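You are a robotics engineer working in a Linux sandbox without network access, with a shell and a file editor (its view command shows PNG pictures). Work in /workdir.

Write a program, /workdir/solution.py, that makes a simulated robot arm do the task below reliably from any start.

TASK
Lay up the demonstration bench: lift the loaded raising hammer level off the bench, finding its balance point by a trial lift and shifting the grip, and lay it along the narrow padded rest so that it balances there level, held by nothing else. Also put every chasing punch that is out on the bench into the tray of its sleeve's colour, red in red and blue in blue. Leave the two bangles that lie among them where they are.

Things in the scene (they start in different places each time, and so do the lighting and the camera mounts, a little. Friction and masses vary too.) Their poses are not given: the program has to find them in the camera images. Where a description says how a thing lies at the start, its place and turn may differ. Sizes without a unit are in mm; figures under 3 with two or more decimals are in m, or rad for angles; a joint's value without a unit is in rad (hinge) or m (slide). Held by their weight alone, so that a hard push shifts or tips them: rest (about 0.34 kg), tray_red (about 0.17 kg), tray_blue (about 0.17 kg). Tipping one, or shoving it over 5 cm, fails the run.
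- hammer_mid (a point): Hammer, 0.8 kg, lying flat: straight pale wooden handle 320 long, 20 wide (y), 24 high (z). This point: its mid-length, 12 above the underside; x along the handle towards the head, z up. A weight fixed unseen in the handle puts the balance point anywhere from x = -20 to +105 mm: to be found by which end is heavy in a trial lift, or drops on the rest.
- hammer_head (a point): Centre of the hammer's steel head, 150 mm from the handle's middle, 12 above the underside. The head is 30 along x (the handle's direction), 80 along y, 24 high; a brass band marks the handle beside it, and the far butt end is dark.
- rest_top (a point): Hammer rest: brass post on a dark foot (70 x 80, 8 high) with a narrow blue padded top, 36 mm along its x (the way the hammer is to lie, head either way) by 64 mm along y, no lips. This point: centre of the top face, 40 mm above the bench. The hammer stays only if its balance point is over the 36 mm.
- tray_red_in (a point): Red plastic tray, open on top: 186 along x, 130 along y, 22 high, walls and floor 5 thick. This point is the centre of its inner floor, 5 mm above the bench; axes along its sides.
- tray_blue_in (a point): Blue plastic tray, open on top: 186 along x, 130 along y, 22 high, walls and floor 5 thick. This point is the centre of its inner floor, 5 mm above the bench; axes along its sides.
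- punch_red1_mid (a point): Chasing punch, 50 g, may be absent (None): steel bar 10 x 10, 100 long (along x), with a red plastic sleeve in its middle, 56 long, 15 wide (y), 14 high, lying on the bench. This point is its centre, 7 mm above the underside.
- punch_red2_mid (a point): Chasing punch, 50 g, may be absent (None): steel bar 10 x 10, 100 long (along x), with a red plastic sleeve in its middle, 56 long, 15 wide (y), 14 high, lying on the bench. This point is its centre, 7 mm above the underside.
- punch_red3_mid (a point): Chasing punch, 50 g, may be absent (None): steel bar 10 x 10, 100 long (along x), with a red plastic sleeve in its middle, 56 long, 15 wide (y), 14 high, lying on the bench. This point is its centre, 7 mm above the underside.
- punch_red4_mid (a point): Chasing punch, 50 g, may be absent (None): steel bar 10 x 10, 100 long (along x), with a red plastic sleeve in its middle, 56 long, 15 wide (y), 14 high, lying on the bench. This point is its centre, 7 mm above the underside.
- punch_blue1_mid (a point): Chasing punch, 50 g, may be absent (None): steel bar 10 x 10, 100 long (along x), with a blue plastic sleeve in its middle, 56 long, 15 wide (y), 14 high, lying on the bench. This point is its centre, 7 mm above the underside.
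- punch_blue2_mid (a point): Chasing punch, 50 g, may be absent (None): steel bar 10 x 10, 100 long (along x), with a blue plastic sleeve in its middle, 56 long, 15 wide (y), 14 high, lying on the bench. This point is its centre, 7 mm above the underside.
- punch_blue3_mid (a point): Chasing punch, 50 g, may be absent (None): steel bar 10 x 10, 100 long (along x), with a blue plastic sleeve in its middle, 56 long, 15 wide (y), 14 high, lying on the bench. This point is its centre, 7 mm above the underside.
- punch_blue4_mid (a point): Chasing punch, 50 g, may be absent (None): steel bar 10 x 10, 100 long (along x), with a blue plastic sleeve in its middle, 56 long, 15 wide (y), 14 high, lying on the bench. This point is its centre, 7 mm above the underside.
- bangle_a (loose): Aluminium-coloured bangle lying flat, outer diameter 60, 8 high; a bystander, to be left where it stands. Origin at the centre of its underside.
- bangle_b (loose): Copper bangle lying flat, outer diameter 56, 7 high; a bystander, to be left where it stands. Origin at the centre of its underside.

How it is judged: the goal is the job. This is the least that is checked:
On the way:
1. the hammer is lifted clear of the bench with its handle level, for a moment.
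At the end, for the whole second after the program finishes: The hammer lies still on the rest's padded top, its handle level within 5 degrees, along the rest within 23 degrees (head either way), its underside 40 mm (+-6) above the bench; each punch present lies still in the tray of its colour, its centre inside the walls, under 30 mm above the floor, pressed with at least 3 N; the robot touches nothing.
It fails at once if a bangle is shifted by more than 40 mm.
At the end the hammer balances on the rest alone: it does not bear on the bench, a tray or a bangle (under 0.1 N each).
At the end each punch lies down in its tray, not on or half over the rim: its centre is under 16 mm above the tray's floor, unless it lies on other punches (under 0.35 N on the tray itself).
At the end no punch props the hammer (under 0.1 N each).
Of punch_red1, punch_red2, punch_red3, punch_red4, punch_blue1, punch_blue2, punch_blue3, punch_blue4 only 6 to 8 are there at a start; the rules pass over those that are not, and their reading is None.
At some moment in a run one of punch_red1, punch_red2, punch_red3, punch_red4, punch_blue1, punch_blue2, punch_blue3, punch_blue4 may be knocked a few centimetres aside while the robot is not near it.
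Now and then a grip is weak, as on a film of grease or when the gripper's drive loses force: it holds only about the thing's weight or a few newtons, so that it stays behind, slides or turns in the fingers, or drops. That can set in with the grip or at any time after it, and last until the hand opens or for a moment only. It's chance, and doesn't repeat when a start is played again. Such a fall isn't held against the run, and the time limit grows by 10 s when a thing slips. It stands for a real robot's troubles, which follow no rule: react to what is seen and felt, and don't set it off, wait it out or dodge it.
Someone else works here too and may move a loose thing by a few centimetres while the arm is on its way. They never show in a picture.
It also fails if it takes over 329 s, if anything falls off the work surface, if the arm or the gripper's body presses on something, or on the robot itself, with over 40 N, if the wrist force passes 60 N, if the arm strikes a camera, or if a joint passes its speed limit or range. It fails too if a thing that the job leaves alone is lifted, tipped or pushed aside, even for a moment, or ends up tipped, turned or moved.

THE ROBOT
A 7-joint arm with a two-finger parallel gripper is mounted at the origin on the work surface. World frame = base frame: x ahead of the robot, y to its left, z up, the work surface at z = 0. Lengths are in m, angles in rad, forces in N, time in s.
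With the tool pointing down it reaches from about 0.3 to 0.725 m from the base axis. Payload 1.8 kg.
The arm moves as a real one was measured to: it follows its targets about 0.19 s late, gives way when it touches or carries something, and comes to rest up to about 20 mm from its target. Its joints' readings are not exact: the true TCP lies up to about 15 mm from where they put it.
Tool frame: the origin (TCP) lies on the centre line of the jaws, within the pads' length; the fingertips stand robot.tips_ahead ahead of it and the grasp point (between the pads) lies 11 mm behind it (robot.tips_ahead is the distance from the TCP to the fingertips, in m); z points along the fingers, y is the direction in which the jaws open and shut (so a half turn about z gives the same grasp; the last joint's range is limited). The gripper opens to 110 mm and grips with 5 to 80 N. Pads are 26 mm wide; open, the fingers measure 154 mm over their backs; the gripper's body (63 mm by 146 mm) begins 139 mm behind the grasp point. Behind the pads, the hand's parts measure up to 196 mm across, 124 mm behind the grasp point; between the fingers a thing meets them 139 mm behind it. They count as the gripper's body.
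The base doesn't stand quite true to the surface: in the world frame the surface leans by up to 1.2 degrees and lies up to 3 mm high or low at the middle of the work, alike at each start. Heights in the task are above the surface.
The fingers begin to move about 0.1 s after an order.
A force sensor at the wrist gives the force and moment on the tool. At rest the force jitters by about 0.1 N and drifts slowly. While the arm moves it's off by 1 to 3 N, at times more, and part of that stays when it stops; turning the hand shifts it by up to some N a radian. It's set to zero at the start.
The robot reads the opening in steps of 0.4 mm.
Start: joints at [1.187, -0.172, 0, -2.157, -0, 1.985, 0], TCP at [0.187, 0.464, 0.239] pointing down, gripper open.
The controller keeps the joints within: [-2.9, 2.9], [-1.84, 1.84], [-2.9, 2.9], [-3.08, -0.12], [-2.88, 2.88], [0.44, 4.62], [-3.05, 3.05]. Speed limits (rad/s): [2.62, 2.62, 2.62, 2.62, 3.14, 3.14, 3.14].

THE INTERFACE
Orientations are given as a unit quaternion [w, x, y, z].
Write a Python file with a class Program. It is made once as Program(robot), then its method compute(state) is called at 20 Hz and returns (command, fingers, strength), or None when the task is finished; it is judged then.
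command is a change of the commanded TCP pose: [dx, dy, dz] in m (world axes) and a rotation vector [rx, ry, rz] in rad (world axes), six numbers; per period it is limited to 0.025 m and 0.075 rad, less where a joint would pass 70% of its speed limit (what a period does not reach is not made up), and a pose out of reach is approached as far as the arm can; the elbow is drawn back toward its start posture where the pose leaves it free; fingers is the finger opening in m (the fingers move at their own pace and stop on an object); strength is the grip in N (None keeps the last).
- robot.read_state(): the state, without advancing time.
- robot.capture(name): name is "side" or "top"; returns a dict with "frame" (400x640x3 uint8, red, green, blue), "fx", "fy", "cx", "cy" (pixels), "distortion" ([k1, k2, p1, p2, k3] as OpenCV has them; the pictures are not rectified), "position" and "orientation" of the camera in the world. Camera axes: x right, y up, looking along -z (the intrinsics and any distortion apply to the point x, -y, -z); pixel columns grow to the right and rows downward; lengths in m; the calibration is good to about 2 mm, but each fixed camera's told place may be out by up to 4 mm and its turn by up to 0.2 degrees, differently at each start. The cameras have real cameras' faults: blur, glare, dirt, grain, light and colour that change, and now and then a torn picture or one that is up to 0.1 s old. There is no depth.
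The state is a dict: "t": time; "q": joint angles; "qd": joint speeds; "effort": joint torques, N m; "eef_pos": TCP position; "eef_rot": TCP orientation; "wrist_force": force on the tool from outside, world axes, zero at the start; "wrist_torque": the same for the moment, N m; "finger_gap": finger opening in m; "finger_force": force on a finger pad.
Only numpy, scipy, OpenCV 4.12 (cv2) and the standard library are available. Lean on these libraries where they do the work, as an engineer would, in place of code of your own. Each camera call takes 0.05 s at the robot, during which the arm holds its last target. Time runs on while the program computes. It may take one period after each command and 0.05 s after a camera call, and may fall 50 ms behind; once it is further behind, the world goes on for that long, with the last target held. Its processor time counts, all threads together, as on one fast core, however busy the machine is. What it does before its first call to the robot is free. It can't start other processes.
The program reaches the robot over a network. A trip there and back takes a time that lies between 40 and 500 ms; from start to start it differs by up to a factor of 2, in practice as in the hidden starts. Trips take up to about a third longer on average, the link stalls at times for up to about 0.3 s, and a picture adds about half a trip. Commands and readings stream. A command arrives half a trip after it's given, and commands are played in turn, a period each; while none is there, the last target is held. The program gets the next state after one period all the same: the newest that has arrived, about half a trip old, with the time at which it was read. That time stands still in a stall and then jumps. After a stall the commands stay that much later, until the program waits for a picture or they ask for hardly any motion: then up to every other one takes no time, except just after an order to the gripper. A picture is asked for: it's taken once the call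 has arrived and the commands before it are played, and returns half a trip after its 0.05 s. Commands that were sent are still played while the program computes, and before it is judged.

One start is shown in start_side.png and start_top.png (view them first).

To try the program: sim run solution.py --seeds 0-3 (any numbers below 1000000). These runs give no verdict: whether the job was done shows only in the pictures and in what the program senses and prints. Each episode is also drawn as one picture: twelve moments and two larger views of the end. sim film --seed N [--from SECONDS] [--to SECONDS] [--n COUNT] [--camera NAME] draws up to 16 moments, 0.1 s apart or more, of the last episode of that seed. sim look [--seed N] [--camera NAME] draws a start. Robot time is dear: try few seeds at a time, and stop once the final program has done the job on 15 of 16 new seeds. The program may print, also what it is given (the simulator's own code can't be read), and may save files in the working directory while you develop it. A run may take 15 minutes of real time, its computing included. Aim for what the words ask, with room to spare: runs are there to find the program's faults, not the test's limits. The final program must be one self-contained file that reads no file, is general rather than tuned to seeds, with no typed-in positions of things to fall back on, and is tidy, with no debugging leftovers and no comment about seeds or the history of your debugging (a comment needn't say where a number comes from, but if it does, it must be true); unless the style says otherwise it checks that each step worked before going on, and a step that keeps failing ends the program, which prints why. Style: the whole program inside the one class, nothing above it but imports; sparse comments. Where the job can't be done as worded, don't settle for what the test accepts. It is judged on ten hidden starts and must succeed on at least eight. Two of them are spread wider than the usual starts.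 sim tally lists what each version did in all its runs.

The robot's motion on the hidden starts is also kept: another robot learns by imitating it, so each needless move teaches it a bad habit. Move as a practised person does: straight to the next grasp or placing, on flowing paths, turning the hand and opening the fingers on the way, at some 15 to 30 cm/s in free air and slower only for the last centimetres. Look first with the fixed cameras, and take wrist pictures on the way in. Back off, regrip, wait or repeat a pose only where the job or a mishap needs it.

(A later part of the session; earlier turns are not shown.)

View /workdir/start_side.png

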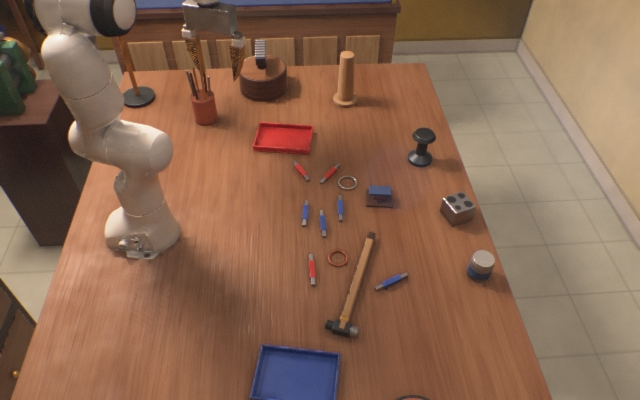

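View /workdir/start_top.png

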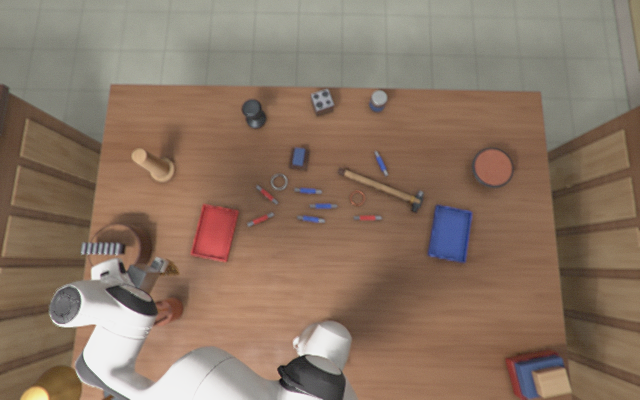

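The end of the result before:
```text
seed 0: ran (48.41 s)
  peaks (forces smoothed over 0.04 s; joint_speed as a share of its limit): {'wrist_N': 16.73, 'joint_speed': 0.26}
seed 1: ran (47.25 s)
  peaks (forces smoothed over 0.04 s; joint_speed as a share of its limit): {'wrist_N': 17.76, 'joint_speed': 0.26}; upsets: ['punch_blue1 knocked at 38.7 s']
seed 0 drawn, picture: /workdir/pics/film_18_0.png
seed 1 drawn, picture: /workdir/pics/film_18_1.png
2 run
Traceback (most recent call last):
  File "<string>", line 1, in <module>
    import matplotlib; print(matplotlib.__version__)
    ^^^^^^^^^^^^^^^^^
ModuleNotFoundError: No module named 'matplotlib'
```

```bash
cd /workdir; cat > plot.py <<'E'
import numpy as np, cv2
def plot(panels,fn,W=1500,H=200):
    out=[]
    cols=[(0,0,255),(0,150,0),(255,0,0),(0,150,200),(200,0,200),(100,100,100)]
    for name,t,Y in panels:
        Y=np.array(Y,float).reshape(len(t),-1); t=np.array(t); im=np.full((H,W,3),255,np.uint8); lo,hi=Y.min(),Y.max()+1e-9
        fx=lambda t_:(t_-t[0])/(t[-1]-t[0])*(W-60)+55; fy=lambda y:H-15-(y-lo)/(hi-lo)*(H-30)
        for y in np.linspace(lo,hi,5): cv2.line(im,(55,int(fy(y))),(W,int(fy(y))),(225,225,225)); cv2.putText(im,'%.3g'%y,(0,int(fy(y))),0,.4,(0,0,0))
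        if lo<0<hi: cv2.line(im,(55,int(fy(0))),(W,int(fy(0))),(150,150,150))
        for x in np.arange(np.ceil(t[0]),t[-1],max(1,int((t[-1]-t[0])/25))): cv2.line(im,(int(fx(x)),0),(int(fx(x)),H),(235,235,235)); cv2.putText(im,'%d'%x,(int(fx(x)),H-2),0,.35,(0,0,0))
        for k in range(Y.shape[1]): cv2.polylines(im,[np.c_[fx(t),fy(Y[:,k])].astype(np.int32)],False,cols[k%6],1,cv2.LINE_AA)
        cv2.putText(im,name,(70,14),0,.5,(0,0,0)); out.append(im)
    cv2.imwrite(fn,np.vstack(out))
E
cat > a1.py <<'E'
import pickle,glob,cv2,numpy as np
from plot import plot
from scipy.spatial.transform import Rotation as R
def proj(c,P):
    Rm=R.from_quat(c['orientation'],scalar_first=True).as_matrix()@np.diag([1,-1,-1])
    X=(np.atleast_2d(P)-c['position'])@Rm
    return cv2.projectPoints(X,np.zeros(3),np.zeros(3),np.array([[c['fx'],0,c['cx']],[0,c['fy'],c['cy']],[0,0,1]]),c['distortion'])[0][:,0]
for k,f in enumerate(sorted(glob.glob('log/ex1*'))):
    L,pics=pickle.load(open(f,'rb'))
    t=[l[0]['t'] for l in L]; p=np.array([l[0]['eef_pos'] for l in L]); c=np.array([l[1] for l in L])
    er=[(R.from_quat(l[0]['eef_rot'],scalar_first=True)*R.from_quat(l[2]).inv()).as_rotvec() for l in L]
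    plot([('pos',t,np.c_[p,c]),('err',t,np.clip(p-c,-.025,.025)*1000),('rot',t,np.clip(er,-.06,.06)),('F',t,[l[0]['wrist_force'] for l in L]),('T',t,[l[0]['wrist_torque'] for l in L]),('gap',t,[(l[0]['finger_gap'],l[3]) for l in L])],f'p{k}.png')
    tiles=[]
    for s,tp,st in pics:
        Rr=R.from_quat(st['eef_rot'],scalar_first=True); g=st['finger_gap']/2
        P=st['eef_pos']+Rr.apply([[0,g,.008],[0,-g,.008]])
        uv=proj(s,P); c0=uv.mean(0).round().astype(int)-[50,80]
        im=cv2.copyMakeBorder(s['frame'][...,::-1],100,100,100,100,0)[c0[1]+100:c0[1]+200,c0[0]+100:c0[0]+200]
        im=cv2.resize(im,None,fx=4,fy=4,interpolation=cv2.INTER_CUBIC)
        for u in uv: cv2.circle(im,tuple(((u-c0+.5)*4).astype(int)),2,(0,255,0),-1)
        tiles.append(im)
    tiles=tiles[:8]+tiles[-2:]+[tiles[0]*0]*2
    cv2.imwrite(f'f{k}.png',np.vstack([np.hstack(tiles[i:i+4]) for i in(0,4,8)]))
    cv2.imwrite(f'g{k}.png',np.vstack([np.hstack([pics[i][0]['frame'],pics[i][1]['frame']])[...,::-1] for i in(2,3,4,5)]))
E
python3 a1.py
```

View /workdir/p0.png

View /workdir/f0.png

View /workdir/f1.png

View /workdir/g0.png

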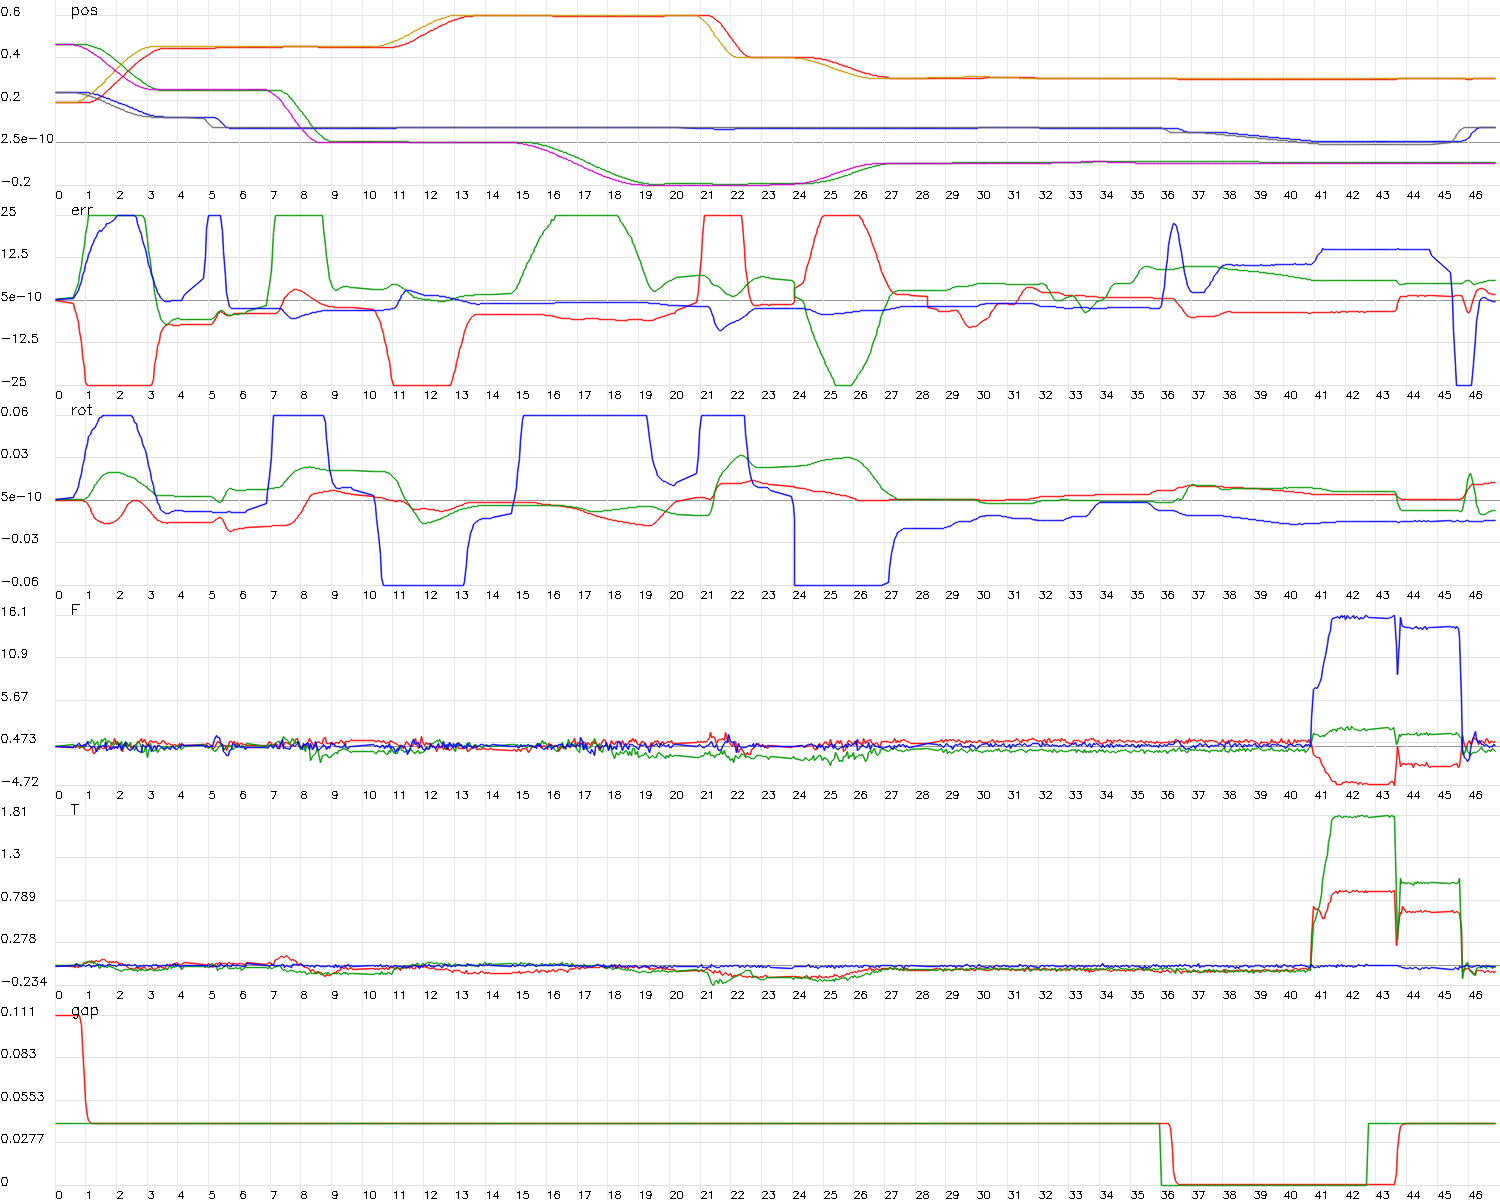

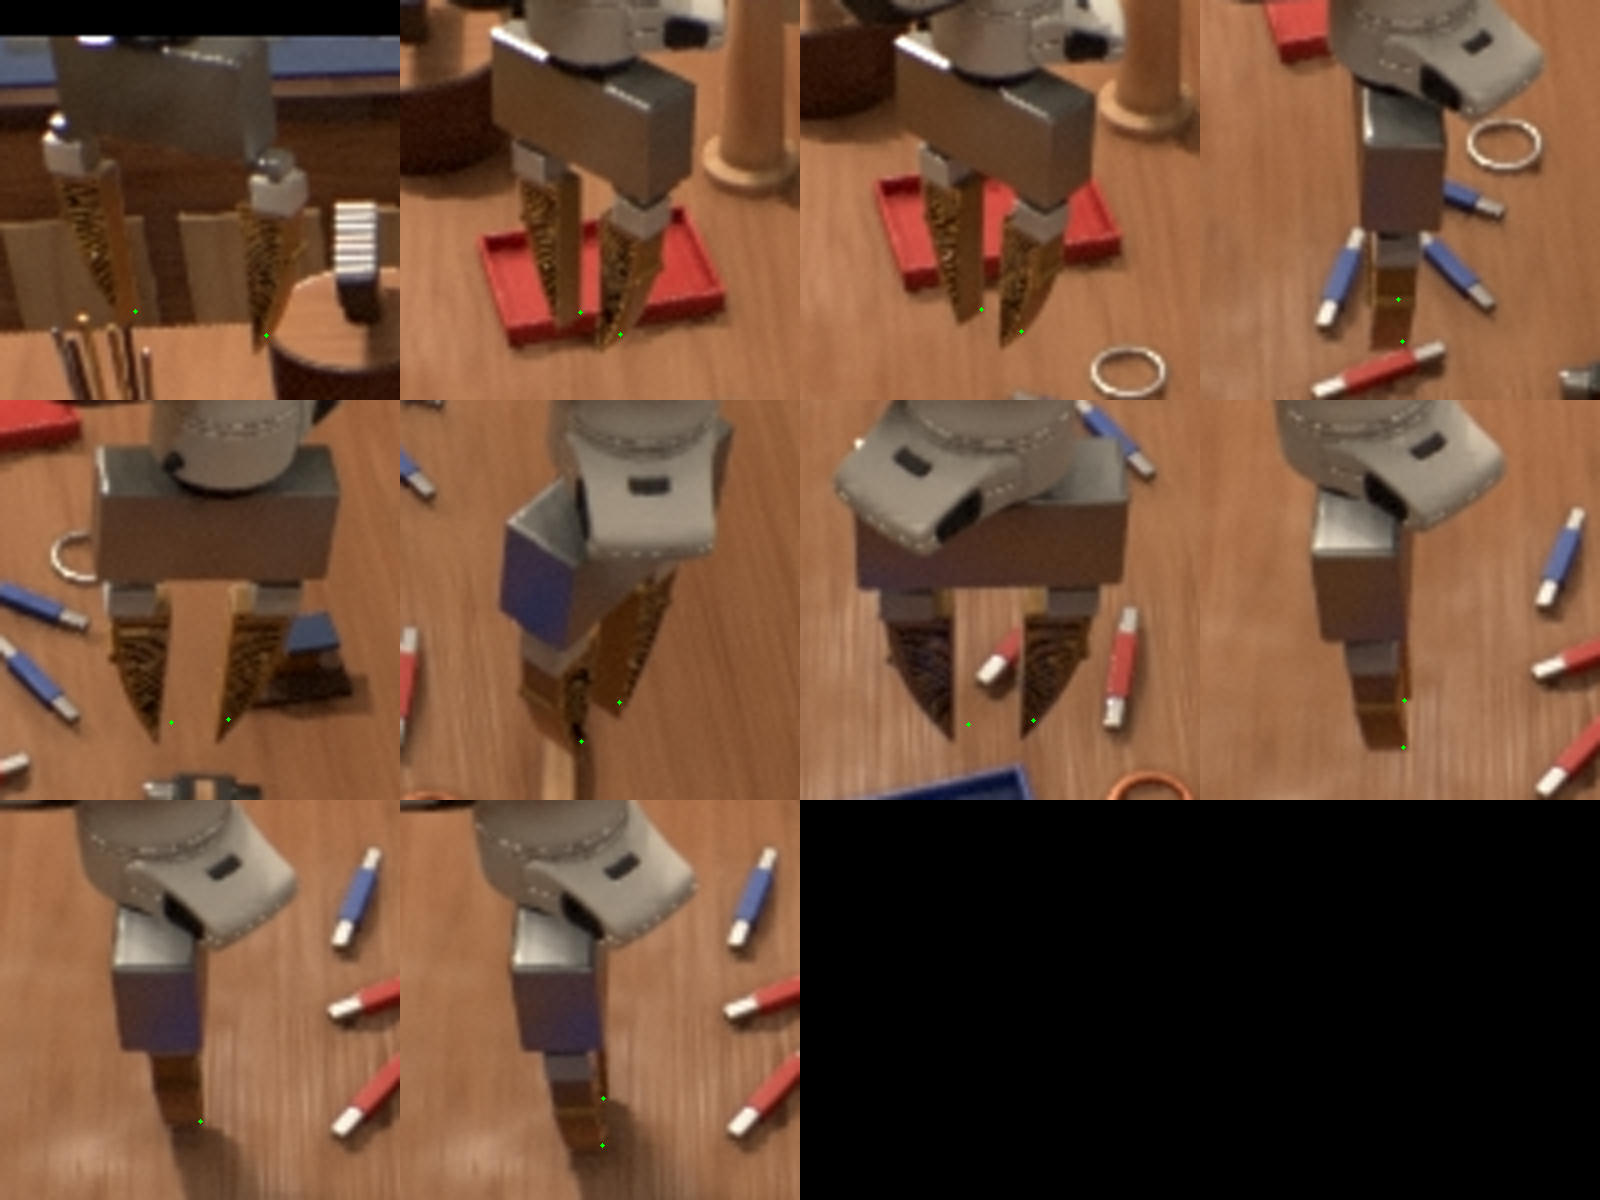

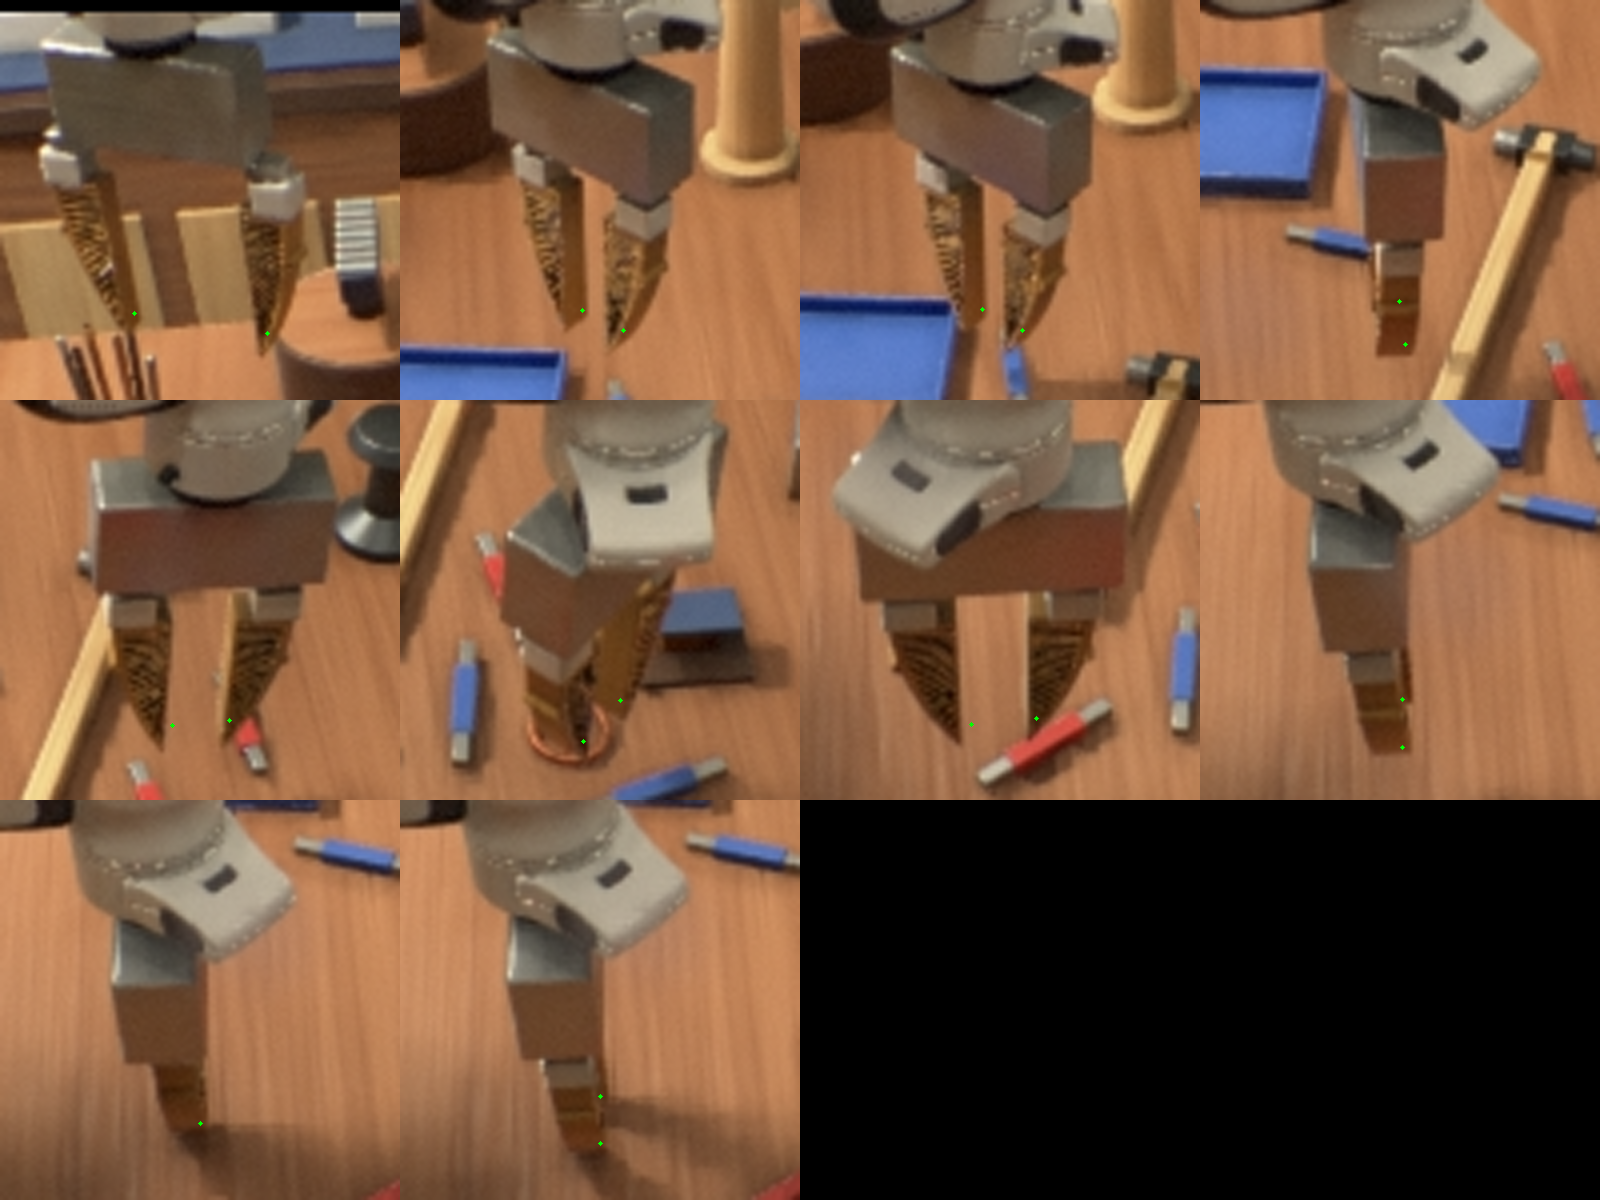

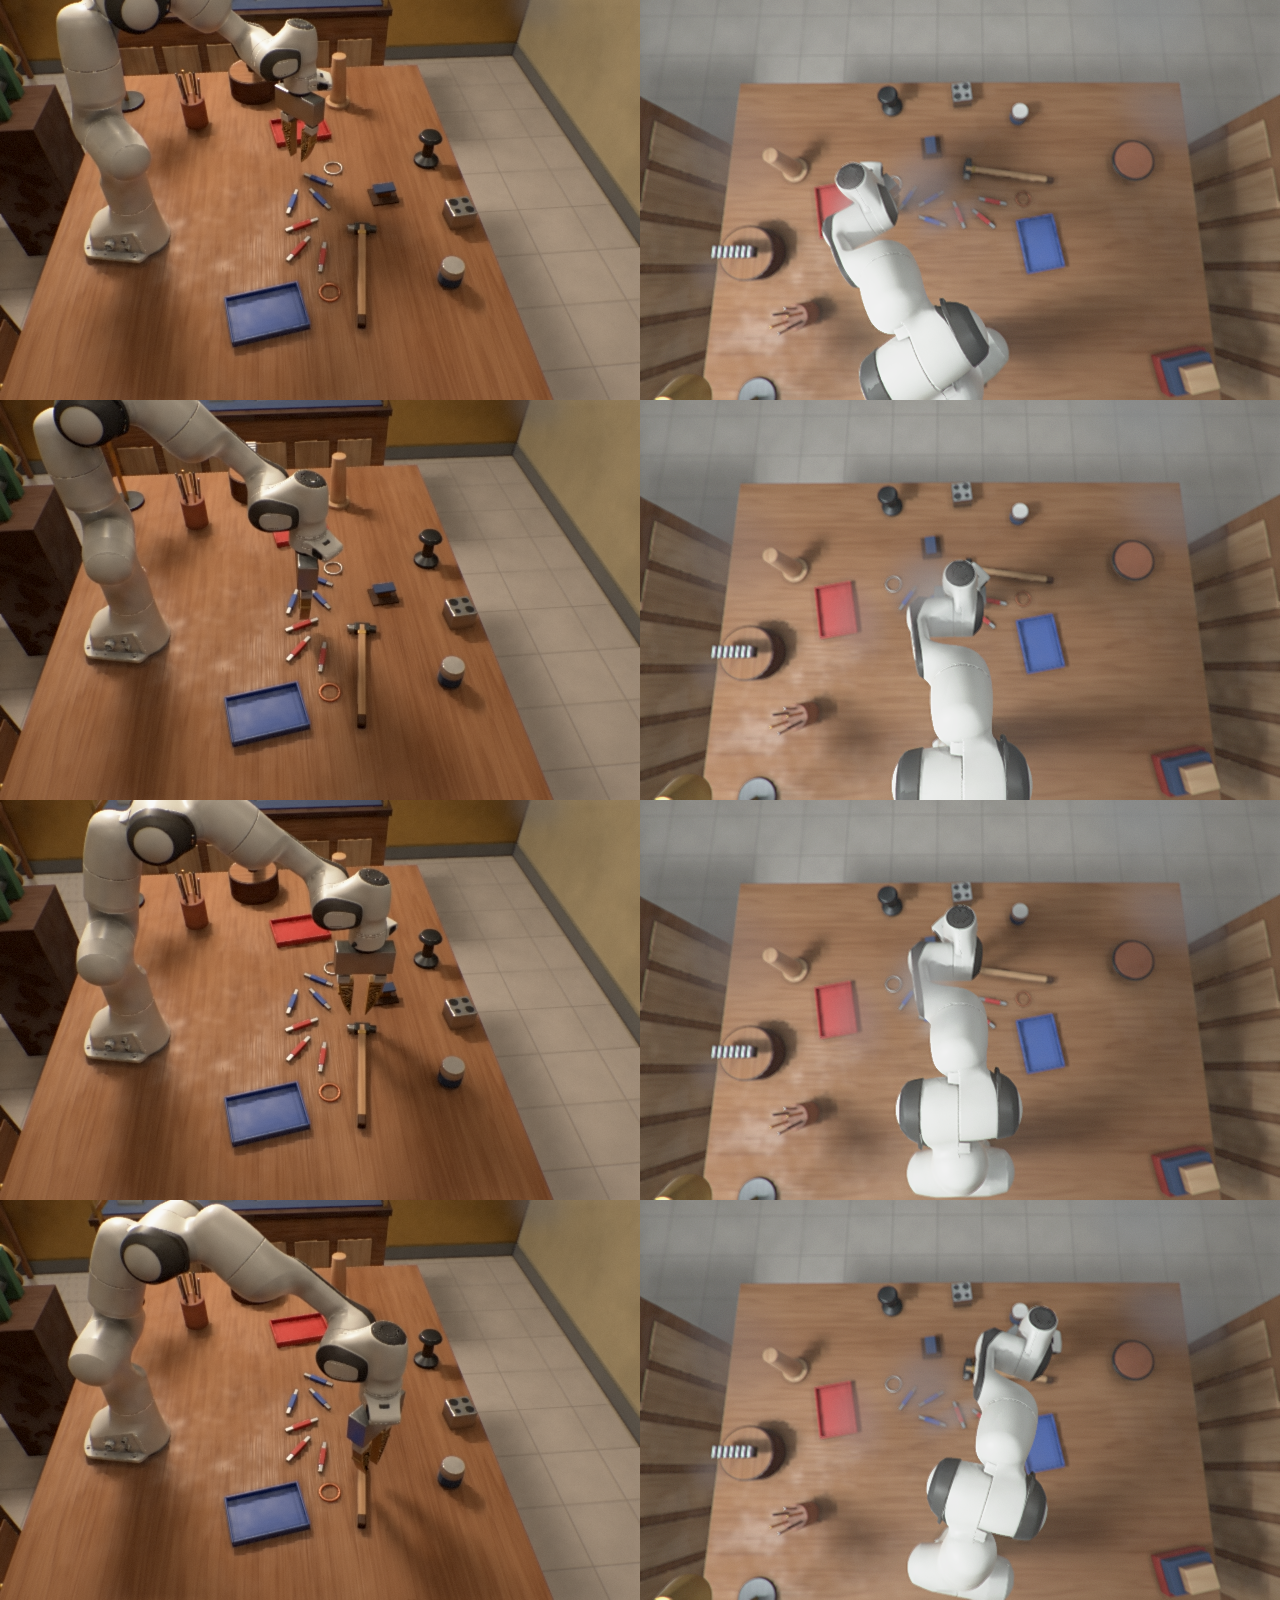

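```bash
cd /workdir; cat > kin.py <<'E'
import numpy as np
from scipy.spatial.transform import Rotation as R
DH=[(0,.333,0),(0,0,-np.pi/2),(0,.316,np.pi/2),(.0825,0,np.pi/2),(-.0825,.384,-np.pi/2),(0,0,np.pi/2),(.088,0,np.pi/2)]
def frames(q):
    T=np.eye(4);o=[]
    for (a,d,al),t in zip(DH,q):
        c,s,ca,sa=np.cos(t),np.sin(t),np.cos(al),np.sin(al)
        T=T@np.array([[c,-s,0,a],[s*ca,c*ca,-sa,-sa*d],[s*sa,c*sa,ca,ca*d],[0,0,0,1]]);o.append(T)
    return o
def jac(q,p):
    F=frames(q); return np.array([np.r_[np.cross(T[:3,2],p-T[:3,3]),T[:3,2]] for T in F]).T
def proj(c,P):
    import cv2
    Rm=R.from_quat(c['orientation'],scalar_first=True).as_matrix()@np.diag([1,-1,-1])
    X=(np.atleast_2d(P)-c['position'])@Rm
    return cv2.projectPoints(X,np.zeros(3),np.zeros(3),np.array([[c['fx'],0,c['cx']],[0,c['fy'],c['cy']],[0,0,1]]),c['distortion'])[0][:,0]
E
cat > a2.py <<'E'
import pickle,glob,numpy as np
from kin import *; from plot import plot
np.set_printoptions(precision=4,suppress=True)
for k,f in enumerate(sorted(glob.glob('log/ex1*'))):
    L,pics=pickle.load(open(f,'rb'))
    for i in (0,200,400,850):
        s=L[i][0];T=frames(s['q'])[-1]; print(T[:3,:3].T@(s['eef_pos']-T[:3,3]),(R.from_matrix(T[:3,:3]).inv()*R.from_quat(s['eef_rot'],scalar_first=True)).as_rotvec(),s['q'],s['eef_pos'])
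    t=np.array([l[0]['t'] for l in L])
    E=[]
    for i,l in enumerate(L):
        s=l[0];c=L[max(0,i-8)];e=np.r_[c[1]-s['eef_pos'],(R.from_quat(c[2])*R.from_quat(s['eef_rot'],scalar_first=True).inv()).as_rotvec()]
        E.append(np.linalg.pinv(jac(s['q'],s['eef_pos']))@e)
    E=np.clip(E,-.03,.03);qd=np.array([l[0]['qd'] for l in L])
    plot([(f'j{j+1}',t,np.c_[E[:,j],np.clip(qd[:,j]*.1,-.03,.03)]) for j in range(7)],f'p{k}.png')
    print([ (round(l[0]['t'],2),round(l[0]['eef_pos'][2]*1000,1),round(l[0]['wrist_force'][2],1)) for l in L if l[0]['wrist_force'][2]>3][:6])
    print(np.diff(t)[:120])
E
python3 a2.py
```

View /workdir/p1.png

```text
[-0.     -0.      0.3403] [ 0.  0. -0.] [ 1.187  -0.1709 -0.     -2.1642 -0.      1.9847  0.    ] [0.186  0.4605 0.2352]
[ 0.     -0.      0.3403] [0. 0. 0.] [ 0.0914  0.1284 -0.0878 -2.2661  0.0026  2.4072 -0.9567] [ 0.5362 -0.0002  0.0713]
[-0.     -0.      0.3403] [ 0. -0. -0.] [-0.3258 -0.0825 -0.1273 -2.5368 -0.0183  2.4296  1.1232] [ 0.3983 -0.1938  0.0676]
Traceback (most recent call last):
  File "/workdir/a2.py", line 7, in <module>
    s=L[i][0];T=frames(s['q'])[-1]; print(T[:3,:3].T@(s['eef_pos']-T[:3,3]),(R.from_matrix(T[:3,:3]).inv()*R.from_quat(s['eef_rot'],scalar_first=True)).as_rotvec(),s['q'],s['eef_pos'])
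      ~^^^
IndexError: list index out of range
```

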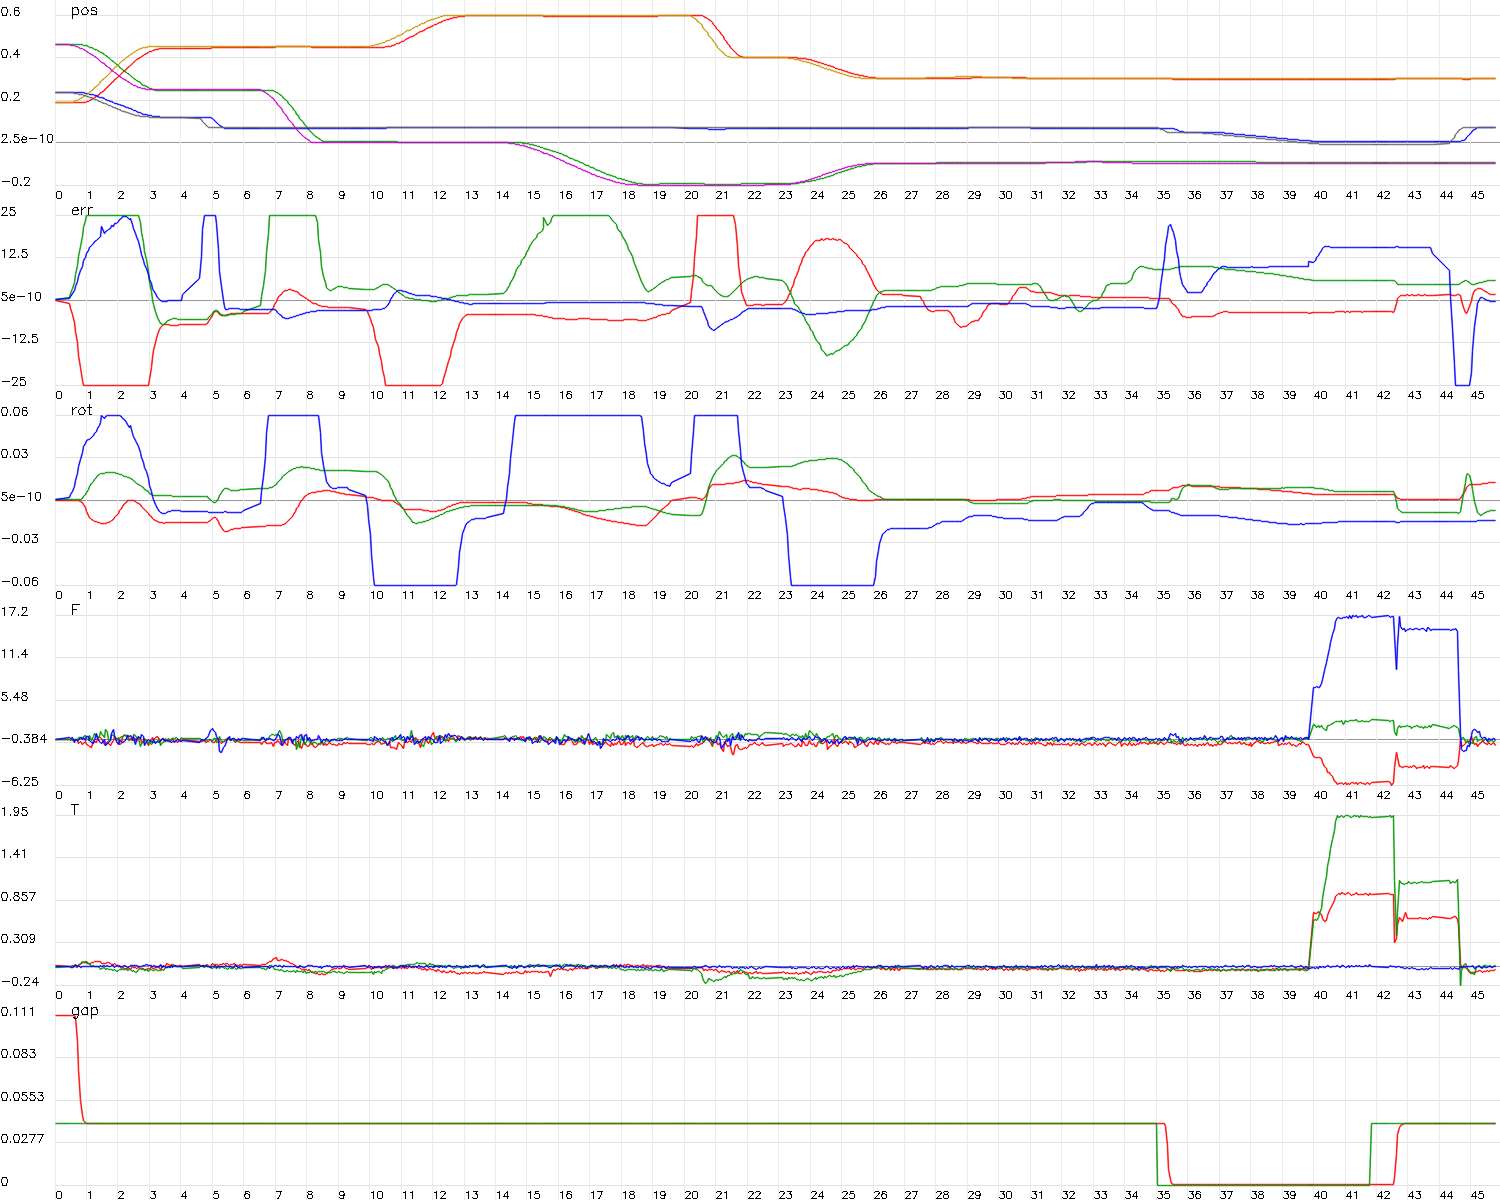

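```bash
cd /workdir; sed -i 's/,850)/,700)/' a2.py; python3 a2.py
```

View /workdir/p1.png

```text
[-0.     -0.      0.3403] [ 0.  0. -0.] [ 1.187  -0.1709 -0.     -2.1642 -0.      1.9847  0.    ] [0.186  0.4605 0.2352]
[ 0.     -0.      0.3403] [0. 0. 0.] [ 0.0914  0.1284 -0.0878 -2.2661  0.0026  2.4072 -0.9567] [ 0.5362 -0.0002  0.0713]
[-0.     -0.      0.3403] [ 0. -0. -0.] [-0.3258 -0.0825 -0.1273 -2.5368 -0.0183  2.4296  1.1232] [ 0.3983 -0.1938  0.0676]
[ 0.     -0.      0.3403] [ 0.  0. -0.] [-0.1592 -0.3622 -0.1829 -2.9888 -0.1219  2.6189 -0.208 ] [ 0.2964 -0.0925  0.0217]
[(40.92, np.float64(6.6), np.float64(3.4)), (40.97, np.float64(6.3), np.float64(6.9)), (41.02, np.float64(6.3), np.float64(7.2)), (41.06, np.float64(6.3), np.float64(7.1)), (41.11, np.float64(6.3), np.float64(7.2)), (41.16, np.float64(6.3), np.float64(7.7))]
[0.5917 0.0583 0.0417 0.0583 0.05   0.05   0.0417 0.0583 0.0333 0.0584
 0.0416 0.0667 0.05   0.0417 0.0583 0.0417 0.05   0.0416 0.0667 0.05
 0.05   0.05   0.0417 0.0583 0.05   0.05   0.05   0.05   0.0417 0.05
 0.0583 0.05   0.05   0.05   0.05   0.0417 0.0583 0.0417 0.05   0.0583
 0.05   0.0417 0.0583 0.05   0.05   0.05   0.05   0.0333 0.0667 0.05
 0.05   0.05   0.0417 0.0583 0.05   0.05   0.0417 0.0583 0.05   0.05
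 0.0417 0.0583 0.0417 0.0583 0.0417 0.0583 0.05   0.0417 0.0583 0.0417
 0.0583 0.0333 0.0667 0.6417 0.0416 0.0584 0.05   0.0416 0.0584 0.05
 0.05   0.05   0.05   0.05   0.0416 0.0584 0.0416 0.0584 0.05   0.05
 0.0416 0.0584 0.05   0.05   0.05   0.0416 0.05   0.0584 0.0416 0.05
 0.0584 0.05   0.6416 0.0417 0.0667 0.05   0.05   0.0333 0.0667 0.05
 0.05   0.05   0.05   0.05   0.0416 0.0417 0.0667 0.05   0.05   0.0416]
[ 0.     -0.      0.3403] [ 0. -0. -0.] [ 1.187  -0.1709 -0.0001 -2.1642  0.      1.9848 -0.    ] [0.186  0.4606 0.2352]
[ 0.     -0.      0.3403] [0. 0. 0.] [ 0.0875  0.1367 -0.0841 -2.2546  0.0028  2.4036 -0.9895] [ 0.5393 -0.0003  0.0713]
[-0.     -0.      0.3403] [ 0. -0. -0.] [-0.3268 -0.0825 -0.1261 -2.5369 -0.0183  2.4296  1.1232] [ 0.3983 -0.1938  0.0675]
[ 0.     -0.      0.3403] [ 0.  0. -0.] [-0.1593 -0.3599 -0.183  -2.989  -0.1219  2.6213 -0.2079] [ 0.2963 -0.0926  0.0211]
[(40.0, np.float64(6.3), np.float64(7.1)), (40.05, np.float64(6.3), np.float64(7.2)), (40.1, np.float64(6.3), np.float64(7.4)), (40.15, np.float64(6.3), np.float64(7.3)), (40.19, np.float64(6.3), np.float64(7.2)), (40.25, np.float64(6.3), np.float64(7.7))]
[0.45   0.05   0.05   0.0583 0.0417 0.0583 0.05   0.05   0.05   0.0417
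 0.0583 0.05   0.05   0.05   0.05   0.05   0.05   0.05   0.05   0.05
 0.05   0.0084 0.0916 0.05   0.05   0.05   0.05   0.0417 0.0583 0.0417
 0.0583 0.05   0.05   0.05   0.05   0.05   0.05   0.05   0.05   0.0334
 0.0666 0.05   0.05   0.0417 0.05   0.0583 0.05   0.05   0.05   0.0417
 0.0583 0.05   0.05   0.05   0.0334 0.05   0.0666 0.05   0.0417 0.0583
 0.05   0.0417 0.0583 0.05   0.05   0.05   0.0417 0.0583 0.05   0.0417
 0.05   0.0583 0.05   0.5334 0.05   0.05   0.05   0.05   0.05   0.05
 0.05   0.05   0.05   0.05   0.05   0.05   0.05   0.0416 0.0584 0.0416
 0.05   0.0584 0.05   0.05   0.0416 0.0584 0.05   0.0416 0.05   0.0584
 0.05   0.0416 0.55   0.0417 0.05   0.05   0.0583 0.05   0.0417 0.0583
 0.05   0.05   0.0417 0.05   0.0583 0.05   0.05   0.0417 0.05   0.0583]
```

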